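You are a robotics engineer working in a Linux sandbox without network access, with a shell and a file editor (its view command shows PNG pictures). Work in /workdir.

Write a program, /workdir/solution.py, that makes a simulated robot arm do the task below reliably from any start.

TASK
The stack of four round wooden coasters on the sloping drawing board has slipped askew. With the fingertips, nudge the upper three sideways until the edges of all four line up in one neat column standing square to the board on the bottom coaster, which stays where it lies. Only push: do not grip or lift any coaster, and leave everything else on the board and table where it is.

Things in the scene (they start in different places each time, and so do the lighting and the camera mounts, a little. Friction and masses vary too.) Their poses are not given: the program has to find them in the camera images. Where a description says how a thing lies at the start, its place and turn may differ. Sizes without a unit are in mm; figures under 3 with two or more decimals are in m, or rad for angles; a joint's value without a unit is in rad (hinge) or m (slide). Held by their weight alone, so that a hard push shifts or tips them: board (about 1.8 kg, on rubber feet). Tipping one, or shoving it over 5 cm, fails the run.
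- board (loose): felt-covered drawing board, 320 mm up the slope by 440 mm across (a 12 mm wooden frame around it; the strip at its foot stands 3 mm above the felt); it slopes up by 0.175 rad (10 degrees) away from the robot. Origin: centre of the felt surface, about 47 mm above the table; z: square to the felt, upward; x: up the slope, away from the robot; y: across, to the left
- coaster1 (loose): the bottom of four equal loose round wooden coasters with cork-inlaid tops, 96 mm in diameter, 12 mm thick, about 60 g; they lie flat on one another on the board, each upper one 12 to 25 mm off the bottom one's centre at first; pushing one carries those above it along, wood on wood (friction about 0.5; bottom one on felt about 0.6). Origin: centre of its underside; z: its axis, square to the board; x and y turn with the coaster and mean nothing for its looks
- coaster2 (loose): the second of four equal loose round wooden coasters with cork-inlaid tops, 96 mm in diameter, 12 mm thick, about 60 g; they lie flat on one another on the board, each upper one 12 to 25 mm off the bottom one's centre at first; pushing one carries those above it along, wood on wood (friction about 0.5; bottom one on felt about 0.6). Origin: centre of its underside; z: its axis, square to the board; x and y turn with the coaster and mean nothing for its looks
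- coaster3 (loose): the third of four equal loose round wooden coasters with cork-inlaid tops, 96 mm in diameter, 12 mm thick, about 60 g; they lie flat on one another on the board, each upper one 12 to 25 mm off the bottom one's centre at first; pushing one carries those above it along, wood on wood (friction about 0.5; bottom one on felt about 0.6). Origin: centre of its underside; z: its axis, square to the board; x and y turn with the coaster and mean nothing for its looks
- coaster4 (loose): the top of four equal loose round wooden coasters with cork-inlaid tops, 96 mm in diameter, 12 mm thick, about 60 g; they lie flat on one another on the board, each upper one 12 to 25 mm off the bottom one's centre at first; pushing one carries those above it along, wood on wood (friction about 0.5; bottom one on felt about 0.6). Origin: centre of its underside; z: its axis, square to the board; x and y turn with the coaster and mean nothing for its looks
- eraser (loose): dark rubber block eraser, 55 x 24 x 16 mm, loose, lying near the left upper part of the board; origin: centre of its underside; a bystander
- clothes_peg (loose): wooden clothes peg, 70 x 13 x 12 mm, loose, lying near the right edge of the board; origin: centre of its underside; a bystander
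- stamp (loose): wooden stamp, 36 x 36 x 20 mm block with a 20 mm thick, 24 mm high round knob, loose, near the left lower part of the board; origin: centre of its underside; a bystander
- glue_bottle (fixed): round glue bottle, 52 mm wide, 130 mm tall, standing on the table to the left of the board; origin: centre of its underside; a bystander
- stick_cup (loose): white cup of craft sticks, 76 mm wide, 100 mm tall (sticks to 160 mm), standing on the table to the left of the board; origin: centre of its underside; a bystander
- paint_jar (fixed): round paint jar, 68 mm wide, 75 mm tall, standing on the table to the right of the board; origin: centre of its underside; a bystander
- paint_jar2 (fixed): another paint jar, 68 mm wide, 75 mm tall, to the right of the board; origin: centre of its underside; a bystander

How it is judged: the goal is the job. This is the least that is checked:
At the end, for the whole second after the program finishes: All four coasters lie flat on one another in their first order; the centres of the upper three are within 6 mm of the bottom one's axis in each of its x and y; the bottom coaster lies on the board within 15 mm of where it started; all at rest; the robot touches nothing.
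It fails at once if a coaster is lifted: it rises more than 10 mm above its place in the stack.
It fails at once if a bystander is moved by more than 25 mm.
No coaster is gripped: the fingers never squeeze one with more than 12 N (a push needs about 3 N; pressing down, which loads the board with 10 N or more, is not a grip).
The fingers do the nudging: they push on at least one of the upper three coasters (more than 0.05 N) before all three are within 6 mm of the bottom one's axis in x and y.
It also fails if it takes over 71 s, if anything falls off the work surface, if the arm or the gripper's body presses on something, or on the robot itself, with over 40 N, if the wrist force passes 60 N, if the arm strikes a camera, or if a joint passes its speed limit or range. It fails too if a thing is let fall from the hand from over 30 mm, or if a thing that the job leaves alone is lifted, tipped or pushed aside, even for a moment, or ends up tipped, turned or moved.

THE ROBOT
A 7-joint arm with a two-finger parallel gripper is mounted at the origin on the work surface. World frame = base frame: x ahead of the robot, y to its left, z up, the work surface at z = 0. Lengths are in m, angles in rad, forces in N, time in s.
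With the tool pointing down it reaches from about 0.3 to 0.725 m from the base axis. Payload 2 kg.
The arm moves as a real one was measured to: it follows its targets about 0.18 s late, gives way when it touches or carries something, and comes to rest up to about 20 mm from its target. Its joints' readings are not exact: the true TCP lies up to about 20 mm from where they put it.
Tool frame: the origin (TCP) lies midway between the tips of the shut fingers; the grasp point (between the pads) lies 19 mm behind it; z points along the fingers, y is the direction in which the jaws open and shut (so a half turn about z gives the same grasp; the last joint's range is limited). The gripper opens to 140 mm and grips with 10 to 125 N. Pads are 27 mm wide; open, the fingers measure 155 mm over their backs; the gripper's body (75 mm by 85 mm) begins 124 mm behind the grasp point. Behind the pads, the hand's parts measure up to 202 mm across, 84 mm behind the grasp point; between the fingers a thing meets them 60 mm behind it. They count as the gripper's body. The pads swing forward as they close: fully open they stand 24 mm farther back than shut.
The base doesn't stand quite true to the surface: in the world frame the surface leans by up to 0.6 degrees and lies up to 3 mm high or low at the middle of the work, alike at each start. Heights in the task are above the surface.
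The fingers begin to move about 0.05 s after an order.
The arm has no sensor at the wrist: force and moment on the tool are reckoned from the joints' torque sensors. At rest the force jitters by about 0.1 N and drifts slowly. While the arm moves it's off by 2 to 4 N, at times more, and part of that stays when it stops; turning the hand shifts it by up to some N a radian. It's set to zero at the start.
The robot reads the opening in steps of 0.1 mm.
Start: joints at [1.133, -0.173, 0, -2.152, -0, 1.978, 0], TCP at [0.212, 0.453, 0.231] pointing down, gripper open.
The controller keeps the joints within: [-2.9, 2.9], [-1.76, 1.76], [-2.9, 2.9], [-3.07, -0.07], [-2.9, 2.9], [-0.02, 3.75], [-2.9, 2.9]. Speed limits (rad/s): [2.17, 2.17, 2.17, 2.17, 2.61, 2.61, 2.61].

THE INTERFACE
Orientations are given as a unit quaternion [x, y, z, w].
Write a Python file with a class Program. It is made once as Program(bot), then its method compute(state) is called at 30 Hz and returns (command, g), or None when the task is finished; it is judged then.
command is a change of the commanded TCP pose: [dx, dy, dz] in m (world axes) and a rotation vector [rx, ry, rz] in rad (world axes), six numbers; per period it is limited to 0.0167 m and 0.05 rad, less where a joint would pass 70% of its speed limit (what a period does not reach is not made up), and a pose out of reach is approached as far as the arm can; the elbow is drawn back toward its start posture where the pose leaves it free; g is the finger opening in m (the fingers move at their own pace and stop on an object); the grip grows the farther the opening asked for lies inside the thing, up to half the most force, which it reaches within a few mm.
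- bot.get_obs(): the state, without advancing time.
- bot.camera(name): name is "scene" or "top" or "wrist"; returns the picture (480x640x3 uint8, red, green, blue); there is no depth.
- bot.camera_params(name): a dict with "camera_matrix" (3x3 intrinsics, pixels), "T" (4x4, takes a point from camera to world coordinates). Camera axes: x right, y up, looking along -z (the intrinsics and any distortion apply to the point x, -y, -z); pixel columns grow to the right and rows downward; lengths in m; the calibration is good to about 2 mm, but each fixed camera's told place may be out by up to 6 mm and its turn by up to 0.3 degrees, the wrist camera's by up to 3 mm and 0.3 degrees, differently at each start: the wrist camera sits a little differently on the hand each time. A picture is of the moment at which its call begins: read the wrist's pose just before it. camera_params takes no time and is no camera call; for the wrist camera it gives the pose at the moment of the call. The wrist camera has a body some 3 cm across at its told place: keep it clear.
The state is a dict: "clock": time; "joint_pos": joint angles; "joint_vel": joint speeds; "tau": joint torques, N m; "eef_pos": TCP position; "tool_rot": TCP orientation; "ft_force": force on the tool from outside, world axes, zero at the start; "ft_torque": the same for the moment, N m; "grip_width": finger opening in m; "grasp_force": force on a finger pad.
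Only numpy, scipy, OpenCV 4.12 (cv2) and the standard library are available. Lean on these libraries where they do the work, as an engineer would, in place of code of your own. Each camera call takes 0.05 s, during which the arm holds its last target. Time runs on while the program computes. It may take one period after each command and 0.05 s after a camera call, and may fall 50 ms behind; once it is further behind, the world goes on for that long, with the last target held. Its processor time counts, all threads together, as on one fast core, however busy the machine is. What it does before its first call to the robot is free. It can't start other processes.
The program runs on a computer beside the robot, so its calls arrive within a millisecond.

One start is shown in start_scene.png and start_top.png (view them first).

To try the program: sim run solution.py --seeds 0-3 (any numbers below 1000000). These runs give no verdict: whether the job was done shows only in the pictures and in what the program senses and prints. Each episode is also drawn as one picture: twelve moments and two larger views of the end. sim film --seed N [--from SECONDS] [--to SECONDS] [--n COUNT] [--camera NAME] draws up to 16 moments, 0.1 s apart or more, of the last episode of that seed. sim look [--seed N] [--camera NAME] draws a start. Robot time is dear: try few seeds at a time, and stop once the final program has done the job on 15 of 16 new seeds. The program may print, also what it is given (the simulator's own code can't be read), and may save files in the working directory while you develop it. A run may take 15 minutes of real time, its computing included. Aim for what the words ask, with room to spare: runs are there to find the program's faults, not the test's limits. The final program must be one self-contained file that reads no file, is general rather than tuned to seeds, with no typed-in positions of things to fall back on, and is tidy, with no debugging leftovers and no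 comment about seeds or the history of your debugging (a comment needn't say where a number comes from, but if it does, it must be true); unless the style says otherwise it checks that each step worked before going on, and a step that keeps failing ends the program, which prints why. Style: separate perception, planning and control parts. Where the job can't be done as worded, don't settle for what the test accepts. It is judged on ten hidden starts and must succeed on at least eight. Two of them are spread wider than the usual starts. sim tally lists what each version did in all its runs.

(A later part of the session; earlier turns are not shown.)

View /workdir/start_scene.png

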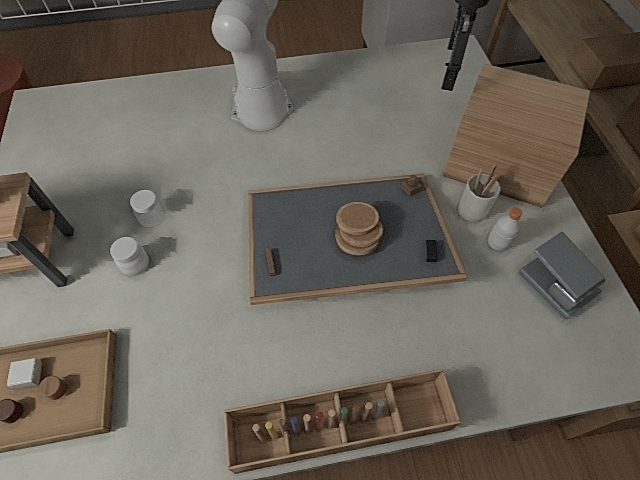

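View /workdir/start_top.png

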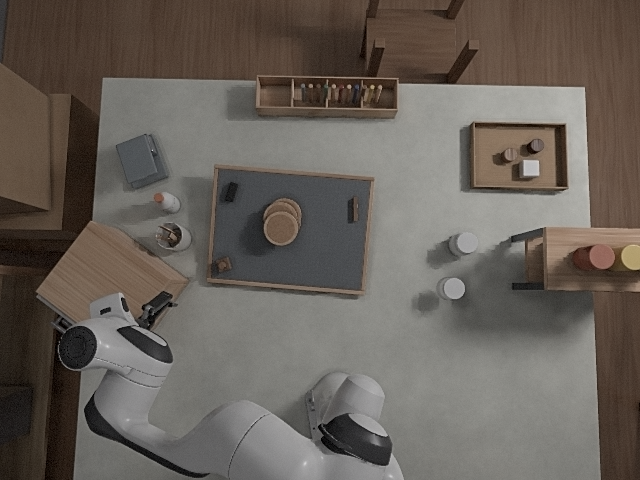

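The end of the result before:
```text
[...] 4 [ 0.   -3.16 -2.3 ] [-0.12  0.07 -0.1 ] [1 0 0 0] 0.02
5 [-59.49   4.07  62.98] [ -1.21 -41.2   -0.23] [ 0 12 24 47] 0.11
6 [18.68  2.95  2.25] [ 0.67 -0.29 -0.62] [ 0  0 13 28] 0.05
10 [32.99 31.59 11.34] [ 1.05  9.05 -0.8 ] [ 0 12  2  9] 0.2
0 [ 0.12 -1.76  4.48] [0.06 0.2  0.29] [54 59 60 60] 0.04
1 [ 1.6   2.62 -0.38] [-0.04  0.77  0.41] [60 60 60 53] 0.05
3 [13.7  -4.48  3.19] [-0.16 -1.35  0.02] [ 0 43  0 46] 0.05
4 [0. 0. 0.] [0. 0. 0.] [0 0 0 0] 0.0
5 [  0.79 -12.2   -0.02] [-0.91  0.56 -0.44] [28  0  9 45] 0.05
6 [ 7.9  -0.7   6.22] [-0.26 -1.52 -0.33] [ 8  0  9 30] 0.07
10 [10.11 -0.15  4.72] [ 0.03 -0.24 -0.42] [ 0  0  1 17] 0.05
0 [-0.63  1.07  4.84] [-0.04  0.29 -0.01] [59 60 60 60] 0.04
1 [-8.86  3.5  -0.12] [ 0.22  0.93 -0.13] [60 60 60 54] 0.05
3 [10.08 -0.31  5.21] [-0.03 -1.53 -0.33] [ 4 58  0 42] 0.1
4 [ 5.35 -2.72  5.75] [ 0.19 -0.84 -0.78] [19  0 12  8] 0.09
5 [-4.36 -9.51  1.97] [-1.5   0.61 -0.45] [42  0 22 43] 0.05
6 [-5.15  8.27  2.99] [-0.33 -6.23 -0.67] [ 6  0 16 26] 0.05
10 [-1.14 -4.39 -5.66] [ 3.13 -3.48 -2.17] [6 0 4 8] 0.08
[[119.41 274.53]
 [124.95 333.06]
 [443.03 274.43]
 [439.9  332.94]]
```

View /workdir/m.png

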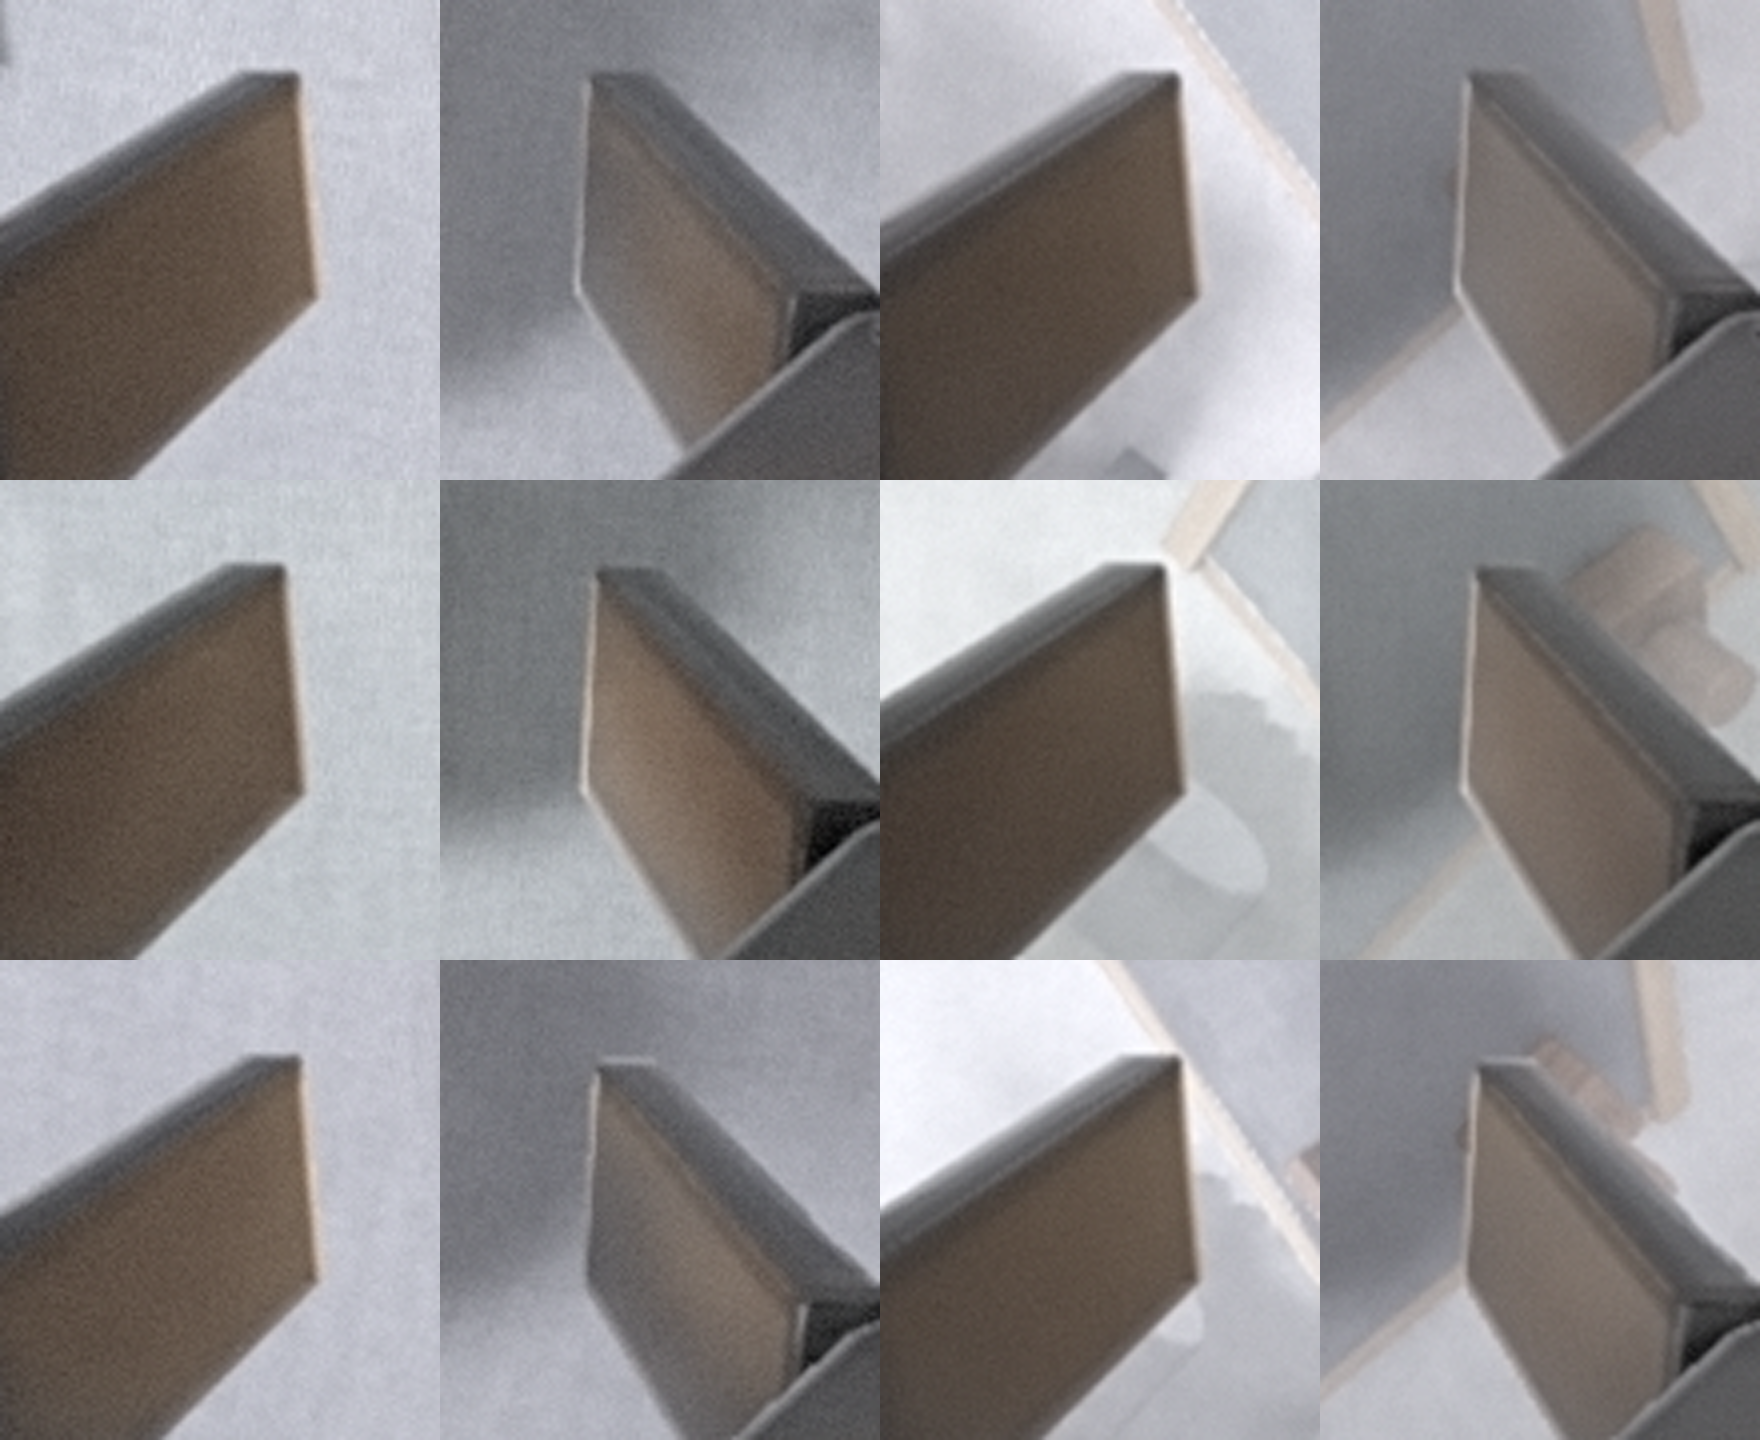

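```bash
cd /workdir; cat > solution.py <<'E'
"""Square up a slipped stack of four coasters on a sloping board.

The open jaws are lowered round the stack, square to the board and centred on the
bottom coaster, and narrowed to a gap 2 mm wider than a coaster.  Each finger pushes in
whatever sticks out on its side, and no coaster is ever held between the two.  The hand
then turns about the stack's axis and nudges again from other sides.

Parts: perception (pictures to geometry), planning (geometry to poses), control (poses
to commands) and the task sequence.
"""
from collections import deque
from dataclasses import dataclass

import cv2
import numpy as np
from scipy.ndimage import gaussian_filter1d, map_coordinates
from scipy.optimize import least_squares
from scipy.spatial.transform import Rotation

# The scene (m, rad).
SLOPE = 0.175
FELT_HEIGHT = 0.047
FELT_SIZE = (0.320, 0.440)
FRAME_WIDTH = 0.012
RADIUS = 0.048
THICKNESS = 0.012
COUNT = 4
STACK_HEIGHT = COUNT * THICKNESS

# The robot.
PERIOD = 1 / 30
OPEN = 0.140
PAD_HALF_WIDTH = 0.0135
PAD_THICKNESS = 0.0075
OPEN_SETBACK = 0.024        # the open fingertips stand this far behind the TCP

# The job.
NUDGE_GAP = 2 * RADIUS + 0.002
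NUDGE_RISE = 0.016          # a little more than the pads swing forward from OPEN to NUDGE_GAP
TIP_LOW = 0.007             # heights of the open fingertips above the felt
TIP_GATE = STACK_HEIGHT + 0.012
TIP_HOVER = 0.115
NEAT = 0.003                # largest offset of a coaster that counts as lined up
TIME_LIMIT = 71.0
ROUND_TIME = 30.0           # time needed for one round of nudges and its check


class StepFailed(Exception):
    """A step did not do what it should; the message says why."""


# ---------------------------------------------------------------- perception

@dataclass
class View:
    """A picture with its camera's intrinsics and pose."""
    image: np.ndarray
    matrix: np.ndarray
    pose: np.ndarray

    def project(self, points):
        cam = (points - self.pose[:3, 3]) @ self.pose[:3, :3]
        return cam[..., :2] / cam[..., 2:] * [-1, 1] * np.diag(self.matrix)[:2] + self.matrix[:2, 2]

    def directions(self, pixels):
        xy = (pixels - self.matrix[:2, 2]) / np.diag(self.matrix)[:2] * [1, -1]
        return np.c_[xy, -np.ones(len(xy))] @ self.pose[:3, :3].T


@dataclass
class Stack:
    """The stack as last seen."""
    axes: np.ndarray        # the board's axes, as columns
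    base: np.ndarray        # centre of the bottom coaster's underside, world frame
    offsets: np.ndarray     # each coaster's centre from the bottom one's, in the board's x and y

    @property
    def normal(self):
        return self.axes[:, 2]

    @property
    def worst_offset(self):
        return np.linalg.norm(self.offsets, axis=1).max()


def sample(image, pixels):
    return map_coordinates(image, [pixels[..., 1], pixels[..., 0]], order=1, mode="nearest")


def woodness(image):
    """Red over blue, nearly independent of the light: high on wood and cork, low on felt."""
    rgb = cv2.GaussianBlur(image.astype(np.float32), (0, 0), 0.8)
    return (rgb[..., 0] - rgb[..., 2]) / (rgb[..., 0] + rgb[..., 2] + 10)


def board_axes(yaw):
    return Rotation.from_euler("ZY", [yaw, -SLOPE]).as_matrix()


def match_on_plane(view, channel, template, origin, axes, half_size, cell):
    """Score and place of a template's best match on the plane through origin."""
    x, y = (np.arange(-half, half + cell / 2, cell) for half in half_size)
    grid = origin + x[:, None, None] * axes[:, 0] + y[None, :, None] * axes[:, 1]
    flat = cv2.remap(channel, view.project(grid).astype(np.float32), None, cv2.INTER_LINEAR)
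    _, score, _, (col, row) = cv2.minMaxLoc(cv2.matchTemplate(flat, template, cv2.TM_CCOEFF_NORMED))
    return score, grid[row + template.shape[0] // 2, col + template.shape[1] // 2]


def find_stack_roughly(view):
    """Find the board by its wooden frame in the top picture, then the stack on it."""
    wood = woodness(view.image)
    wood = np.clip(wood - np.median(wood[wood < np.median(wood)]), 0, 0.2)
    cell = 0.004
    strip = round(FRAME_WIDTH / cell)
    felt = np.zeros([round(size / cell) + 1 for size in FELT_SIZE], np.float32)
    frame = np.pad(np.pad(felt, strip, constant_values=1), strip)

    eye = view.pose[:3, 3]
    centre, yaw = view.directions(view.matrix[None, :2, 2])[0] + eye, 0.0
    for span, step, half_size in ((0.8, 0.04, (0.45, 0.65)), (0.04, 0.008, (0.22, 0.28))):
        centre = eye + (centre - eye) * (FELT_HEIGHT - eye[2]) / (centre[2] - eye[2])
        matches = [(*match_on_plane(view, wood, frame, centre, board_axes(turn), half_size, cell), turn)
                   for turn in yaw + np.arange(-span, span + step / 2, step)]
        score, centre, yaw = max(matches, key=lambda match: match[0])
    if score < 0.2:
        raise StepFailed("the board is not to be seen in the top picture")

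    axes = board_axes(yaw)
    size = 2 * round(1.15 * RADIUS / cell) + 1
    disc = np.pad(cv2.getStructuringElement(cv2.MORPH_ELLIPSE, (size, size)), 3).astype(np.float32)
    lift = axes[:, 2] * STACK_HEIGHT / 2
    score, middle = match_on_plane(view, wood, disc, centre + lift, axes, np.divide(FELT_SIZE, 2), cell)
    if score < 0.5:
        raise StepFailed("no stack is to be seen on the board")
    return Stack(axes, middle - lift, np.zeros((COUNT, 2)))


def find_camera_shift(shots):
    """The wrist camera's true place less its told one, in the tool frame.

    The edges of the open pads are fitted to the mean of the pictures, in which the
    fingers stay sharp while the backgrounds blend.
    """
    grey = np.mean([np.log(shot.view.image.mean(axis=2) + 10) for shot in shots], axis=0)
    grey = cv2.GaussianBlur(grey, (0, 0), 0.8)
    near, far, inner, outer = -PAD_HALF_WIDTH, PAD_HALF_WIDTH, OPEN / 2, OPEN / 2 + PAD_THICKNESS
    tip, back = -OPEN_SETBACK, -OPEN_SETBACK - 0.025
    corners = np.array([[near, outer, back], [near, outer, tip], [near, inner, tip],
                        [far, inner, tip], [far, inner, back]])
    view = shots[0].view
    in_tool = View(None, view.matrix, np.linalg.inv(shots[0].tool) @ view.pose)

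    points, outward = [], []
    for side in (1, -1):
        pad = corners * [1, side, 1]
        for start, end, count in zip(pad, pad[1:], (8, 6, 16, 8)):
            du, dv = in_tool.project(end) - in_tool.project(start)
            points.extend(start + np.linspace(0.15, 0.85, count)[:, None] * (end - start))
            outward.extend([side * np.array([dv, -du]) / np.hypot(du, dv)] * count)
    points, outward = np.array(points), np.array(outward)

    shift = np.zeros(3)
    for span, steps in ((0.005, 15), (0.0007, 7)):
        shifts = shift + span * (np.indices((steps,) * 3).reshape(3, -1).T * 2 / (steps - 1) - 1)
        pixels = in_tool.project(points - shifts[:, None])
        contrast = (sample(grey, pixels + outward) - sample(grey, pixels - outward)).mean(axis=1)
        shift = shifts[contrast.argmax()]
    if contrast.max() < 0.08:
        raise StepFailed("the fingertips are not to be seen in the wrist pictures")
    return shift


def stack_outline(view, stack, count=160):
    """Points on the stack's outline against the felt, in pixels."""
    middle = stack.base + stack.normal * STACK_HEIGHT / 2
    centre = view.project(middle)
    scale = view.matrix[0, 0] / np.linalg.norm(middle - view.pose[:3, 3])
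    left, top = np.maximum(centre - 0.11 * scale, 0).astype(int)
    right, bottom = (centre + 0.11 * scale).astype(int)
    wood = np.clip((woodness(view.image)[top:bottom, left:right] + 0.15) * 600, 0, 255)
    _, mask = cv2.threshold(wood.astype(np.uint8), 0, 1, cv2.THRESH_OTSU)
    size = 2 * int(0.012 * scale) + 1
    mask = cv2.morphologyEx(mask, cv2.MORPH_OPEN, cv2.getStructuringElement(cv2.MORPH_ELLIPSE, (size, size)))
    contours, _ = cv2.findContours(mask, cv2.RETR_EXTERNAL, cv2.CHAIN_APPROX_NONE, offset=(left, top))
    around = [c for c in contours if cv2.pointPolygonTest(c, tuple(centre), False) > 0]
    if not around:
        raise StepFailed("the stack is not where expected in the wrist picture")

    # Move each point along its normal to where the colour changes fastest.
    points = gaussian_filter1d(around[0][:, 0].astype(float), 3, axis=0, mode="wrap")
    tangent = np.roll(points, -1, axis=0) - np.roll(points, 1, axis=0)
    normal = tangent[:, ::-1] * [-1, 1] / np.linalg.norm(tangent, axis=1, keepdims=True)
    along = np.linspace(-4, 4, 33)
    colour = cv2.GaussianBlur(view.image[..., 0].astype(np.float32) - view.image[..., 2], (0, 0), 1.0)
    profile = sample(colour, points[:, None] + along[:, None] * normal[:, None])
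    fall = -np.gradient(gaussian_filter1d(profile, 1.5, axis=0, mode="wrap"), axis=1)
    weight = np.maximum(fall - 0.6 * fall.max(axis=1, keepdims=True), 1e-9)
    points += (weight @ along / weight.sum(axis=1))[:, None] * normal
    return points[np.linspace(0, len(points), count, endpoint=False).astype(int)]


class OutlineFit:
    """Fits four stacked discs to the stack's outlines in several views.

    Every ray through an outline must graze the stack.  The unknowns, in mm, are the upper
    coasters' offsets and, since the arm's readings err differently at each pose, the
    place of the stack's base in each view.
    """
    UPPER = 2 * (COUNT - 1)

    def __init__(self, views, stack):
        self.stack, self.views = stack, len(views)
        eyes, slopes, owner = [], [], []
        for index, view in enumerate(views):
            rays = view.directions(stack_outline(view, stack)) @ stack.axes
            slopes.append(rays[:, :2] / -rays[:, 2:])
            eyes += [1000 * (view.pose[:3, 3] - stack.base) @ stack.axes] * len(rays)
            owner += [index] * len(rays)
        self.eyes, self.slopes, self.owner = np.array(eyes), np.vstack(slopes), np.array(owner)

        # Weak priors: a hidden coaster stays near the axis, and the views roughly agree.
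        size = self.UPPER + 3 * self.views
        self.prior = np.zeros((size, size))
        self.prior[:self.UPPER, :self.UPPER] = 0.02 * np.eye(self.UPPER)
        self.prior[self.UPPER:, self.UPPER:] = 0.05 * np.kron(np.eye(self.views) - 1 / self.views, np.eye(3))

    def unpack(self, x):
        return np.r_[0, 0, x[:self.UPPER]].reshape(-1, 2), x[self.UPPER:].reshape(-1, 3)

    def graze(self, x, stride):
        """For each ray: the nearest coaster and the vector from its axis to the ray."""
        offsets, bases = self.unpack(x)
        eyes, slopes = (self.eyes - bases[self.owner])[::stride], self.slopes[::stride, None]
        half = 500 * THICKNESS
        drop = eyes[:, 2:] - half * (2 * np.arange(COUNT) + 1)
        apart = eyes[:, None, :2] + slopes * drop[..., None] - offsets
        further = np.clip(-(apart * slopes).sum(axis=2) / (slopes ** 2).sum(axis=2), -half, half)
        apart += further[..., None] * slopes
        nearest = (apart ** 2).sum(axis=2).argmin(axis=1)
        return nearest, apart[np.arange(len(apart)), nearest]

    def residuals(self, x, stride):
        return np.r_[np.linalg.norm(self.graze(x, stride)[1], axis=1) - 1000 * RADIUS, self.prior @ x]

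    def jacobian(self, x, stride):
        nearest, apart = self.graze(x, stride)
        inward = -apart / np.linalg.norm(apart, axis=1, keepdims=True)
        rows = np.arange(len(apart))
        by_offset, by_base = np.zeros((len(rows), COUNT, 2)), np.zeros((len(rows), self.views, 3))
        by_offset[rows, nearest] = inward
        by_base[rows, self.owner[::stride]] = np.c_[inward, (inward * self.slopes[::stride]).sum(axis=1)]
        return np.vstack([np.c_[by_offset[:, 1:].reshape(len(rows), -1), by_base.reshape(len(rows), -1)],
                          self.prior])

    def descend(self, x, stride, loss):
        return least_squares(self.residuals, x, self.jacobian, args=(stride,), loss=loss,
                             f_scale=0.5, ftol=1e-3, max_nfev=25)

    def solve(self, guesses):
        """The best fit from the guessed offsets, with the base as the last view has it."""
        rough = [self.descend(np.r_[1000 * offsets[1:].ravel(), np.zeros(3 * self.views)], 4, "soft_l1")
                 for offsets in guesses]
        rough.sort(key=lambda fit: fit.cost)
        best = min((self.descend(fit.x, 1, "cauchy") for fit in rough[:4]), key=lambda fit: fit.cost)
        close = np.abs(best.fun[:len(self.owner)]) < 1.0
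        share = min(close[self.owner == index].mean() for index in range(self.views))
        if share < 0.75:
            raise StepFailed(f"four stacked coasters explain only {share:.0%} of the outline seen")
        offsets, bases = self.unpack(best.x / 1000)
        return Stack(self.stack.axes, self.stack.base + self.stack.axes @ bases[-1], offsets)


@dataclass
class Shot:
    """A wrist picture with the tool's pose at that moment."""
    view: View
    tool: np.ndarray

    def corrected(self, camera_shift):
        pose = self.view.pose.copy()
        pose[:3, 3] += self.tool[:3, :3] @ camera_shift
        return View(self.view.image, self.view.matrix, pose)


def measure_stack(shots, camera_shift, stack, extra_guesses):
    """Fit the stack to wrist pictures, starting from its last state and from random ones."""
    scattered = np.random.default_rng(0).normal(0, 0.012, (extra_guesses, COUNT, 2))
    fit = OutlineFit([shot.corrected(camera_shift) for shot in shots], stack)
    return fit.solve([stack.offsets, *scattered])


# ------------------------------------------------------------------ planning

@dataclass
class Pose:
    position: np.ndarray
    rotation: Rotation

    def minus(self, other):
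        """The six-number move that takes the other pose to this one."""
        return np.r_[self.position - other.position, (self.rotation * other.rotation.inv()).as_rotvec()]

    def plus(self, move):
        return Pose(self.position + move[:3], Rotation.from_rotvec(move[3:]) * self.rotation)


def bearing(stack):
    return np.arctan2(stack.base[1], stack.base[0])


def side_view_pose(stack, side, camera_in_tool):
    """Hand leaning to the left (side -1) or right (+1), the stack in view between its fingers."""
    rotation = Rotation.from_euler("Z", bearing(stack)) * Rotation.from_euler("XZX", [0.61 * side, 0.85 * side, np.pi])
    line_of_sight = 0.36 * np.array([0.28, 0.06, 0.96])
    middle = stack.base + stack.normal * STACK_HEIGHT / 2
    return Pose(middle - rotation.apply(camera_in_tool + line_of_sight), rotation)


def jaw_axes(stack, turn):
    """The tool's axes when square to the board; at turn 0 its x points away from the robot."""
    yaw = bearing(stack) - np.arctan2(stack.axes[1, 0], stack.axes[0, 0]) + turn
    return Rotation.from_matrix(stack.axes) * Rotation.from_euler("ZX", [yaw, np.pi])


def jaw_pose(stack, turn, tip_height, shift=(0.0, 0.0)):
    """Open jaws square to the board, shifted off the bottom coaster's axis in the tool's x and y."""
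    rotation = jaw_axes(stack, turn)
    return Pose(stack.base + rotation.apply([*shift, OPEN_SETBACK - tip_height]), rotation)


def offsets_in_jaws(stack, turn):
    return stack.offsets @ stack.axes[:, :2].T @ jaw_axes(stack, turn).as_matrix()[:, :2]


def plan_first_turn(stack):
    """The turn at which the stack is narrowest between the jaws; of like ones, the smallest."""
    return min(np.radians(np.arange(-90, 91, 3)),
               key=lambda turn: np.ptp(offsets_in_jaws(stack, turn)[:, 1]) + 0.001 * abs(turn))


def plan_entry(stack, turn):
    """Where to lower the jaws: midway across the stack, and off to one end if it is too wide.

    Returns the shift from the bottom coaster's axis and the pads' clearance there.
    """
    x, y = offsets_in_jaws(stack, turn).T
    across = (y.min() + y.max()) / 2

    def clearance(along):
        beside = np.maximum(np.abs(x - along) - PAD_HALF_WIDTH, 0)
        return np.hypot(beside, OPEN / 2 - np.abs(y - across)).min() - RADIUS

    along = max(np.linspace(-0.06, 0.06, 25), key=lambda s: min(clearance(s), 0.008) - 0.01 * abs(s))
    return (along, across), clearance(along)


def plan_turns(stack, first):
    """The turns of the hand at which to nudge.

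    A nudge leaves the coasters strung out along the tool's x.  If they then reach too far
    for the open jaws to swing past them, the next nudge comes after an eighth of a turn
    instead of a quarter.  The last two nudges take up what the ones before them disturbed.
    """
    sense = -1 if first > 0 else 1
    turns = [first]
    if np.abs(offsets_in_jaws(stack, first)[:, 0]).max() > OPEN / 2 - RADIUS - 0.003:
        turns.append(first + sense * np.pi / 4)
    last = turns[-1]
    square = last + (-1 if last > 0 else 1) * np.pi / 2
    return turns + [square, last, square]


# ------------------------------------------------------------------- control

class Arm:
    """Leads the tool along a reference pose; motions are generators, one period a step.

    Joint friction stops the arm short of its target, so the command is corrected by
    feedback on the gap between the measured pose and a suitably late copy of the reference.
    """
    GAIN_P, GAIN_I, GAIN_D = 1.1, 4.5, 0.1
    WEIGHT = np.repeat([1.0, 0.5], 3)
    ERROR_CAP = np.repeat([0.006, 0.02], 3)
    TRIM_CAP = np.repeat([0.04, 0.2], 3)
    STEP_CAP = (0.0165, 0.049)

    def __init__(self, state):
        self.sense(state)
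        self.reference = self.commanded = self.expected = self.pose
        self.history = deque([self.pose] * 4, maxlen=4)
        self.error, self.trim = np.zeros(6), np.zeros(6)
        self.precise = False
        self.opening = OPEN
        self.free_force = None      # the force reading in free air, while contact is watched for

    def sense(self, state):
        self.state = state
        self.pose = Pose(np.array(state["eef_pos"]), Rotation.from_quat(state["tool_rot"]))

    def command(self):
        self.expected = self.expected.plus(0.3 * self.history[0].minus(self.expected))
        self.history.append(self.reference)
        error = np.clip(self.expected.minus(self.pose), -self.ERROR_CAP, self.ERROR_CAP) * self.WEIGHT
        rate, self.error = (error - self.error) / PERIOD, error
        if self.precise:
            self.trim = np.clip(self.trim + self.GAIN_I * PERIOD * error, -self.TRIM_CAP, self.TRIM_CAP)
        target = self.reference.plus(self.trim + self.GAIN_P * error + self.GAIN_D * rate)
        step = target.minus(self.commanded)
        step /= max(1, *np.linalg.norm(step.reshape(2, 3), axis=1) / self.STEP_CAP)
        self.commanded = self.commanded.plus(step)
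        return step, self.opening

    def tick(self):
        yield
        if self.free_force is not None:
            force = np.linalg.norm(self.state["ft_force"] - self.free_force)
            if force > 15:
                raise StepFailed(f"the hand met something with {force:.0f} N")
            if self.state["grasp_force"] > 7:
                raise StepFailed(f"a pad is pressed with {self.state['grasp_force']:.0f} N")

    def wait(self, seconds):
        for _ in range(round(seconds / PERIOD)):
            yield from self.tick()

    def move(self, goal, speed, turn_rate=1.0, arch=0.0, precise=True):
        """Move smoothly to the goal within the given peak speeds, arching upward on the way."""
        start, way = self.reference, goal.minus(self.reference)
        seconds = 1.5 * max(np.linalg.norm(way[:3]) / speed, np.linalg.norm(way[3:]) / turn_rate, 0.1)
        self.precise = precise
        for time in np.linspace(0, 1, round(seconds / PERIOD) + 1)[1:]:
            done = time * time * (3 - 2 * time)
            self.reference = start.plus(done * way + [0, 0, 4 * arch * done * (1 - done), 0, 0, 0])
            yield from self.tick()

    def settle(self, tolerance, timeout=4.0):
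        """Wait until the tool stays within the tolerance of the reference."""
        yield from self.wait(0.2)
        self.precise, steady = True, 0
        for _ in range(round(timeout / PERIOD)):
            gap = self.reference.minus(self.pose)
            steady = steady + 1 if np.linalg.norm(gap[:3]) < tolerance and np.linalg.norm(gap[3:]) < 0.035 else 0
            if steady >= 4:
                return
            yield from self.tick()
        raise StepFailed(f"the arm stays {1000 * np.linalg.norm(gap[:3]):.0f} mm off its target")

    def open_jaws(self):
        self.opening = OPEN
        for _ in range(round(2 / PERIOD)):
            if self.state["grip_width"] > OPEN - 0.002:
                return
            yield from self.tick()
        raise StepFailed("the jaws do not open")

    def nudge(self, centred):
        """Narrow the jaws to NUDGE_GAP about the centred pose.

        Closing pads swing down and would tip an overhanging coaster, so the hand rises
        and the jaws close only as far as it has risen.  Nor does either pad pass the
        bottom coaster's edge while the hand is off centre.
        """
        _, across, down = centred.rotation.as_matrix().T
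        rise = self.move(Pose(centred.position - NUDGE_RISE * down, centred.rotation), speed=0.018)
        for _ in range(round(5 / PERIOD)):
            off = self.pose.position - centred.position
            risen = np.clip(-off @ down / (NUDGE_RISE - 0.002), 0, 1)
            gap = max(OPEN - risen * (OPEN - NUDGE_GAP), 2 * (RADIUS + abs(off @ across)))
            self.opening = np.clip(gap, self.opening - 0.05 * PERIOD, self.opening)
            if self.state["grip_width"] < NUDGE_GAP + 0.0004:
                return
            next(rise, None)
            yield from self.tick()
        raise StepFailed(f"the jaws stopped at {1000 * self.state['grip_width']:.0f} mm")


# ---------------------------------------------------------------------- task

class Program:
    def __init__(self, bot):
        self.bot = bot
        self.arm = None
        self.steps = self.run()
        self.stack = None
        self.turn = 0.0
        self.camera_shift = None

    def compute(self, state):
        self.arm = self.arm or Arm(state)
        self.arm.sense(state)
        try:
            next(self.steps)
        except StopIteration:
            return None
        return self.arm.command()

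    def view(self, name):
        params = self.bot.camera_params(name)
        return View(self.bot.camera(name), np.array(params["camera_matrix"]), np.array(params["T"]))

    def shoot(self):
        state = self.bot.get_obs()
        tool = np.eye(4)
        tool[:3, :3], tool[:3, 3] = Rotation.from_quat(state["tool_rot"]).as_matrix(), state["eef_pos"]
        return Shot(self.view("wrist"), tool)

    def run(self):
        try:
            yield from self.square_up()
        except StepFailed as failure:
            print(f"Giving up: {failure}.")

    def square_up(self):
        self.stack = find_stack_roughly(self.view("top"))
        shots = yield from self.survey()
        while self.stack.worst_offset > NEAT:
            if self.arm.state["clock"] > TIME_LIMIT - ROUND_TIME:
                raise StepFailed(f"a coaster is still {1000 * self.stack.worst_offset:.1f} mm out and time is short")
            try:
                yield from self.nudge_round(shots)
            except StepFailed as failure:
                print(f"Round broken off: {failure}.")
            yield from self.withdraw()
            shots = yield from self.survey()
        print(f"Done: the coasters line up within {1000 * self.stack.worst_offset:.1f} mm.")

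    def hover(self, turn, shift=(0.0, 0.0)):
        self.turn = turn
        yield from self.arm.move(jaw_pose(self.stack, turn, TIP_HOVER, shift), speed=0.2, precise=False)

    def survey(self):
        """Look from the left, from above and from the right, and measure all four coasters."""
        here = self.shoot()
        camera_in_tool = (np.linalg.inv(here.tool) @ here.view.pose)[:3, 3]
        shots = []
        for side in (-1, 1):
            arch = 0.06 if self.camera_shift is None and side < 0 else 0.0
            yield from self.arm.move(side_view_pose(self.stack, side, camera_in_tool), speed=0.25,
                                     turn_rate=1.1, arch=arch, precise=False)
            yield from self.arm.wait(0.5)
            shots.append(self.shoot())
            yield from self.hover(0.0)
        yield from self.arm.wait(0.5)
        shots.append(self.shoot())
        if self.camera_shift is None:
            self.camera_shift = find_camera_shift([here, *shots])
        self.stack = measure_stack(shots, self.camera_shift, self.stack, extra_guesses=30)
        print("Offsets (mm):", np.round(1000 * self.stack.offsets[1:], 1).tolist())
        return shots

    def nudge_round(self, shots):
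        """Lower the open jaws round the stack and nudge it from each planned side."""
        arm = self.arm
        yield from self.hover(plan_first_turn(self.stack))
        yield from arm.settle(0.004)
        self.stack = measure_stack([*shots, self.shoot()], self.camera_shift, self.stack, extra_guesses=0)
        shift, clearance = plan_entry(self.stack, self.turn)
        if clearance < 0.004:
            raise StepFailed("the stack is too wide for the jaws")

        yield from arm.move(jaw_pose(self.stack, self.turn, TIP_GATE, shift), speed=0.07)
        yield from arm.settle(0.002)
        arm.free_force = np.array(arm.state["ft_force"])
        yield from arm.move(jaw_pose(self.stack, self.turn, TIP_LOW, shift), speed=0.05)
        yield from arm.move(jaw_pose(self.stack, self.turn, TIP_LOW, (0.0, shift[1])), speed=0.035)
        for turn in plan_turns(self.stack, self.turn):
            centred = jaw_pose(self.stack, turn, TIP_LOW)
            if turn != self.turn:
                self.turn = turn
                yield from arm.move(centred, speed=0.03, turn_rate=1.3)
            yield from arm.settle(0.003)
            yield from arm.nudge(centred)
            yield from arm.open_jaws()

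    def withdraw(self):
        arm = self.arm
        arm.free_force = None
        yield from arm.open_jaws()
        above = jaw_pose(self.stack, self.turn, TIP_HOVER)
        lift = (above.position - arm.reference.position) @ self.stack.normal
        yield from arm.move(arm.reference.plus(np.r_[lift * self.stack.normal, 0, 0, 0]), speed=0.12)
E
cat > dev/t13.py <<'E'
import sys,glob,pickle,time; sys.path.insert(0,'.')
from solution import *
np.set_printoptions(precision=1,suppress=True,linewidth=200)
def mk(s):
    T=np.eye(4);T[:3,:3]=Rotation.from_quat(s[1]['tool_rot']).as_matrix();T[:3,3]=s[1]['eef_pos']
    return Shot(View(s[3],s[2]['camera_matrix'],s[2]['T']),T)
if __name__=='__main__':
  for f in sorted(glob.glob('data/e2_*')):
    log,shots,(o,yaw,c)=pickle.load(open(f,'rb')); S=[mk(s) for s in shots]
    t=time.time(); st=find_stack_roughly(S[0].view); print('rough',st.base*1000,c*1000,'on board',(st.base-o)@st.axes*1000,time.time()-t)
    t=time.time(); sh=find_camera_shift(S[2:6]); print('shift',sh*1000,time.time()-t,[find_camera_shift([s])*1000 for s in S[2:5]])
    t=time.time(); st=measure_stack([S[3],S[5],S[4]],sh,st,30); print(st.offsets.ravel()*1000,time.time()-t)
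    for i in (4,6,7,10): print(i,(measure_stack([S[3],S[5],S[4],S[i]],sh,st,0).base-st.base)@st.axes*1000)
    tn=plan_first_turn(st); print(tn,plan_entry(st,tn),plan_turns(st,tn))
E
python3 dev/t13.py
```

```text
Traceback (most recent call last):
  File "/workdir/dev/t13.py", line 10, in <module>
    t=time.time(); st=find_stack_roughly(S[0].view); print('rough',st.base*1000,c*1000,'on board',(st.base-o)@st.axes*1000,time.time()-t)
                      ~~~~~~~~~~~~~~~~~~^^^^^^^^^^^
  File "/workdir/solution.py", line 134, in find_stack_roughly
    raise StepFailed("no stack is to be seen on the board")
solution.StepFailed: no stack is to be seen on the board
```

```bash
cd /workdir; cat > dev/t14.py <<'E'
import sys; sys.path.insert(0,'dev'); sys.path.insert(0,'.')
from t13 import *
import solution
m=solution.match_on_plane; res=[]
def mm(*a):
    r=m(*a); res.append(r); return r
solution.match_on_plane=mm
ims=[]
for f in sorted(glob.glob('data/e2_*')):
    log,shots,(o,yaw,c)=pickle.load(open(f,'rb')); S=mk(shots[0]); res.clear()
    try: find_stack_roughly(S.view)
    except StepFailed as e: print(e)
    print(max(res[:41],key=lambda r:r[0]),max(res[41:-1],key=lambda r:r[0]),res[-1],o*1000)
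    w=woodness(S.view.image); print(np.median(w),np.median(w[w<np.median(w)])); ims.append(cv2.applyColorMap(np.clip((w+.1)*600,0,255).astype(np.uint8),cv2.COLORMAP_TURBO))
cv2.imwrite('m.png',np.hstack(ims))
E
sed -i 's/precision=1/precision=2/' dev/t13.py; python3 dev/t14.py
```

View /workdir/m.png

```text
no stack is to be seen on the board
(0.3978109061717987, array([0.25, 0.07, 0.01])) (0.40406107902526855, array([0.25, 0.08, 0.05])) (0.4199410080909729, array([0.15, 0.03, 0.06])) [572.84   2.55  47.  ]
0.025340654 0.016438343
no stack is to be seen on the board
(0.40616574883461, array([0.74, 0.48, 0.09])) (0.39638400077819824, array([0.76, 0.51, 0.05])) (0.2719934582710266, array([0.77, 0.47, 0.07])) [467.4   39.19  47.  ]
0.024374872 0.016492002
(0.42161795496940613, array([0.49, 0.02, 0.05])) (0.42331621050834656, array([0.49, 0.02, 0.05])) (0.9068790078163147, array([0.49, 0.02, 0.07])) [491.78  12.6   47.  ]
0.0110479705 0.0030259816
```

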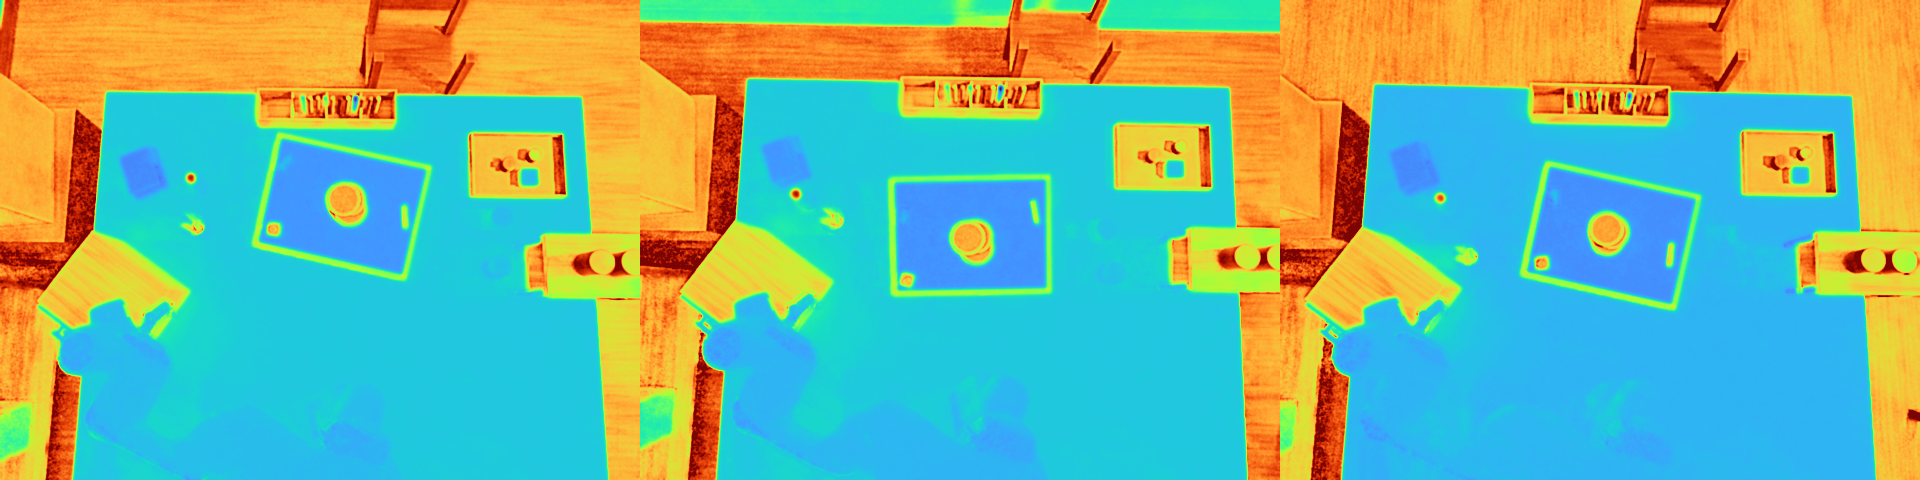

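```bash
cd /workdir; python3 - <<'E'
s=open('solution.py').read()
s=s.replace('''    wood = np.clip(wood - np.median(wood[wood < np.median(wood)]), 0, 0.2)
''','''    strips = np.minimum(cv2.morphologyEx(wood, cv2.MORPH_TOPHAT, np.ones((13, 13))), 0.07)
''').replace("match_on_plane(view, wood, frame,","match_on_plane(view, strips, frame,").replace("if score < 0.2:","if score < 0.35:")
open('solution.py','w').write(s)
E
python3 dev/t14.py; python3 dev/t13.py
cat > dev/t15.py <<'E'
import sys; sys.path.insert(0,'dev'); sys.path.insert(0,'.')
from t13 import *
import solution
m=solution.match_on_plane; res=[]
def mm(*a):
    r=m(*a); res.append(r); return r
solution.match_on_plane=mm
log,shots,_=pickle.load(open(sorted(glob.glob('data/e2_*'))[0],'rb')); v=mk(shots[0]).view
for f in sorted(glob.glob('pics/look_*'))[1:]+['start_top.png']:
    res.clear(); st=find_stack_roughly(View(cv2.imread(f)[...,::-1],v.matrix,v.pose)); b=max(res[41:-1],key=lambda r:r[0])
    print(f,'%.2f %.2f'%(b[0],res[-1][0]),st.base,((st.base-b[1])@st.axes*1000))
E
python3 dev/t15.py
```

```text
(0.6135929822921753, array([0.57, 0.  , 0.06])) (0.7037977576255798, array([0.57, 0.  , 0.05])) (0.88730788230896, array([ 0.58, -0.01,  0.07])) [572.84   2.55  47.  ]
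0.025340654 0.016438343
(0.725839376449585, array([0.47, 0.04, 0.05])) (0.7252926826477051, array([0.47, 0.04, 0.05])) (0.8457194566726685, array([0.45, 0.03, 0.07])) [467.4   39.19  47.  ]
0.024374872 0.016492002
(0.7075108289718628, array([0.49, 0.02, 0.05])) (0.7083705067634583, array([0.49, 0.02, 0.05])) (0.8955666422843933, array([0.49, 0.02, 0.07])) [491.78  12.6   47.  ]
0.0110479705 0.0030259816
rough [579.47 -13.33  49.09] [581.45 -13.62  49.09] on board [ 10.09 -14.09   0.34] 0.4078242778778076
shift [1.43 1.91 0.25] 0.10281753540039062 [array([ 0.48,  1.66, -0.48]), array([2.86, 2.14, 0.23]), array([0.71, 1.9 , 0.23])]
[  0.     0.    -7.97 -17.65  18.63  -6.58  14.95   6.02] 0.47578001022338867
4 [ 0.1  -0.03 -0.14]
6 [-0.16  0.43  0.17]
7 [-0.58  0.86  0.05]
10 [-0.39 -0.97 -0.38]
0.20943951023931956 ((np.float64(0.0), np.float64(0.0066368906095678965)), np.float64(0.015363109390432103)) [np.float64(0.20943951023931956), np.float64(-1.361356816555577), np.float64(0.20943951023931956), np.float64(-1.361356816555577)]
rough [452.58  32.18  44.21] [453.91  30.7   44.56] on board [-15.34  -6.41  -0.12] 0.36888980865478516
shift [0.23 1.91 3.57] 0.10641241073608398 [array([-0.23,  1.66,  3.09]), array([0.  , 1.91, 3.8 ]), array([0.01, 1.91, 3.82])]
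[  0.     0.   -17.69 -10.29  16.54  -8.05  13.13  13.24] 0.46715569496154785
4 [ 0.24 -0.08 -0.43]
6 [ 0.26 -0.09 -0.37]
7 [ 0.01  0.63 -0.07]
10 [-0.32 -0.5  -0.29]
0.6283185307179586 ((np.float64(0.0), np.float64(0.00691522893390608)), np.float64(0.012446257460862448)) [np.float64(0.6283185307179586), np.float64(-0.15707963267948966), np.float64(1.413716694115407), np.float64(-0.15707963267948966), np.float64(1.413716694115407)]
rough [498.61  22.86  48.39] [499.59  21.19  48.04] on board [ 4.74 11.45  0.58] 0.3845846652984619
shift [-1.91  2.62  1.91] 0.10010623931884766 [array([-2.61,  2.38,  1.2 ]), array([-0.23,  2.62,  1.68]), array([-2.39,  2.38,  1.9 ])]
[  0.     0.   -13.05  -8.4    8.05 -16.68  13.3   -0.46] 0.542323112487793
4 [-0.07 -0.04  0.07]
6 [-0.07  0.17  0.43]
7 [-0.34  0.68  0.41]
10 [-0.36 -0.47 -0.07]
-0.3141592653589793 ((np.float64(0.0), np.float64(0.007884481119810896)), np.float64(0.013739389224324841)) [np.float64(-0.3141592653589793), np.float64(1.2566370614359172), np.float64(-0.3141592653589793), np.float64(1.2566370614359172)]
pics/look_2.png 0.69 0.83 [0.49 0.16 0.05] [-8. -4.  0.]
pics/look_3.png 0.71 0.89 [0.5  0.04 0.05] [8. 8. 0.]
pics/look_4.png 0.73 0.84 [0.47 0.03 0.04] [-16.  -4.   0.]
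pics/look_5.png 0.70 0.89 [ 0.58 -0.01  0.05] [ 12. -12.  -0.]
pics/look_6.png 0.76 0.88 [0.48 0.14 0.04] [-12. -16.   0.]
pics/look_7.png 0.75 0.79 [0.46 0.05 0.05] [16. 12. -0.]
start_top.png 0.73 0.83 [0.53 0.17 0.05] [28. 24.  0.]
```

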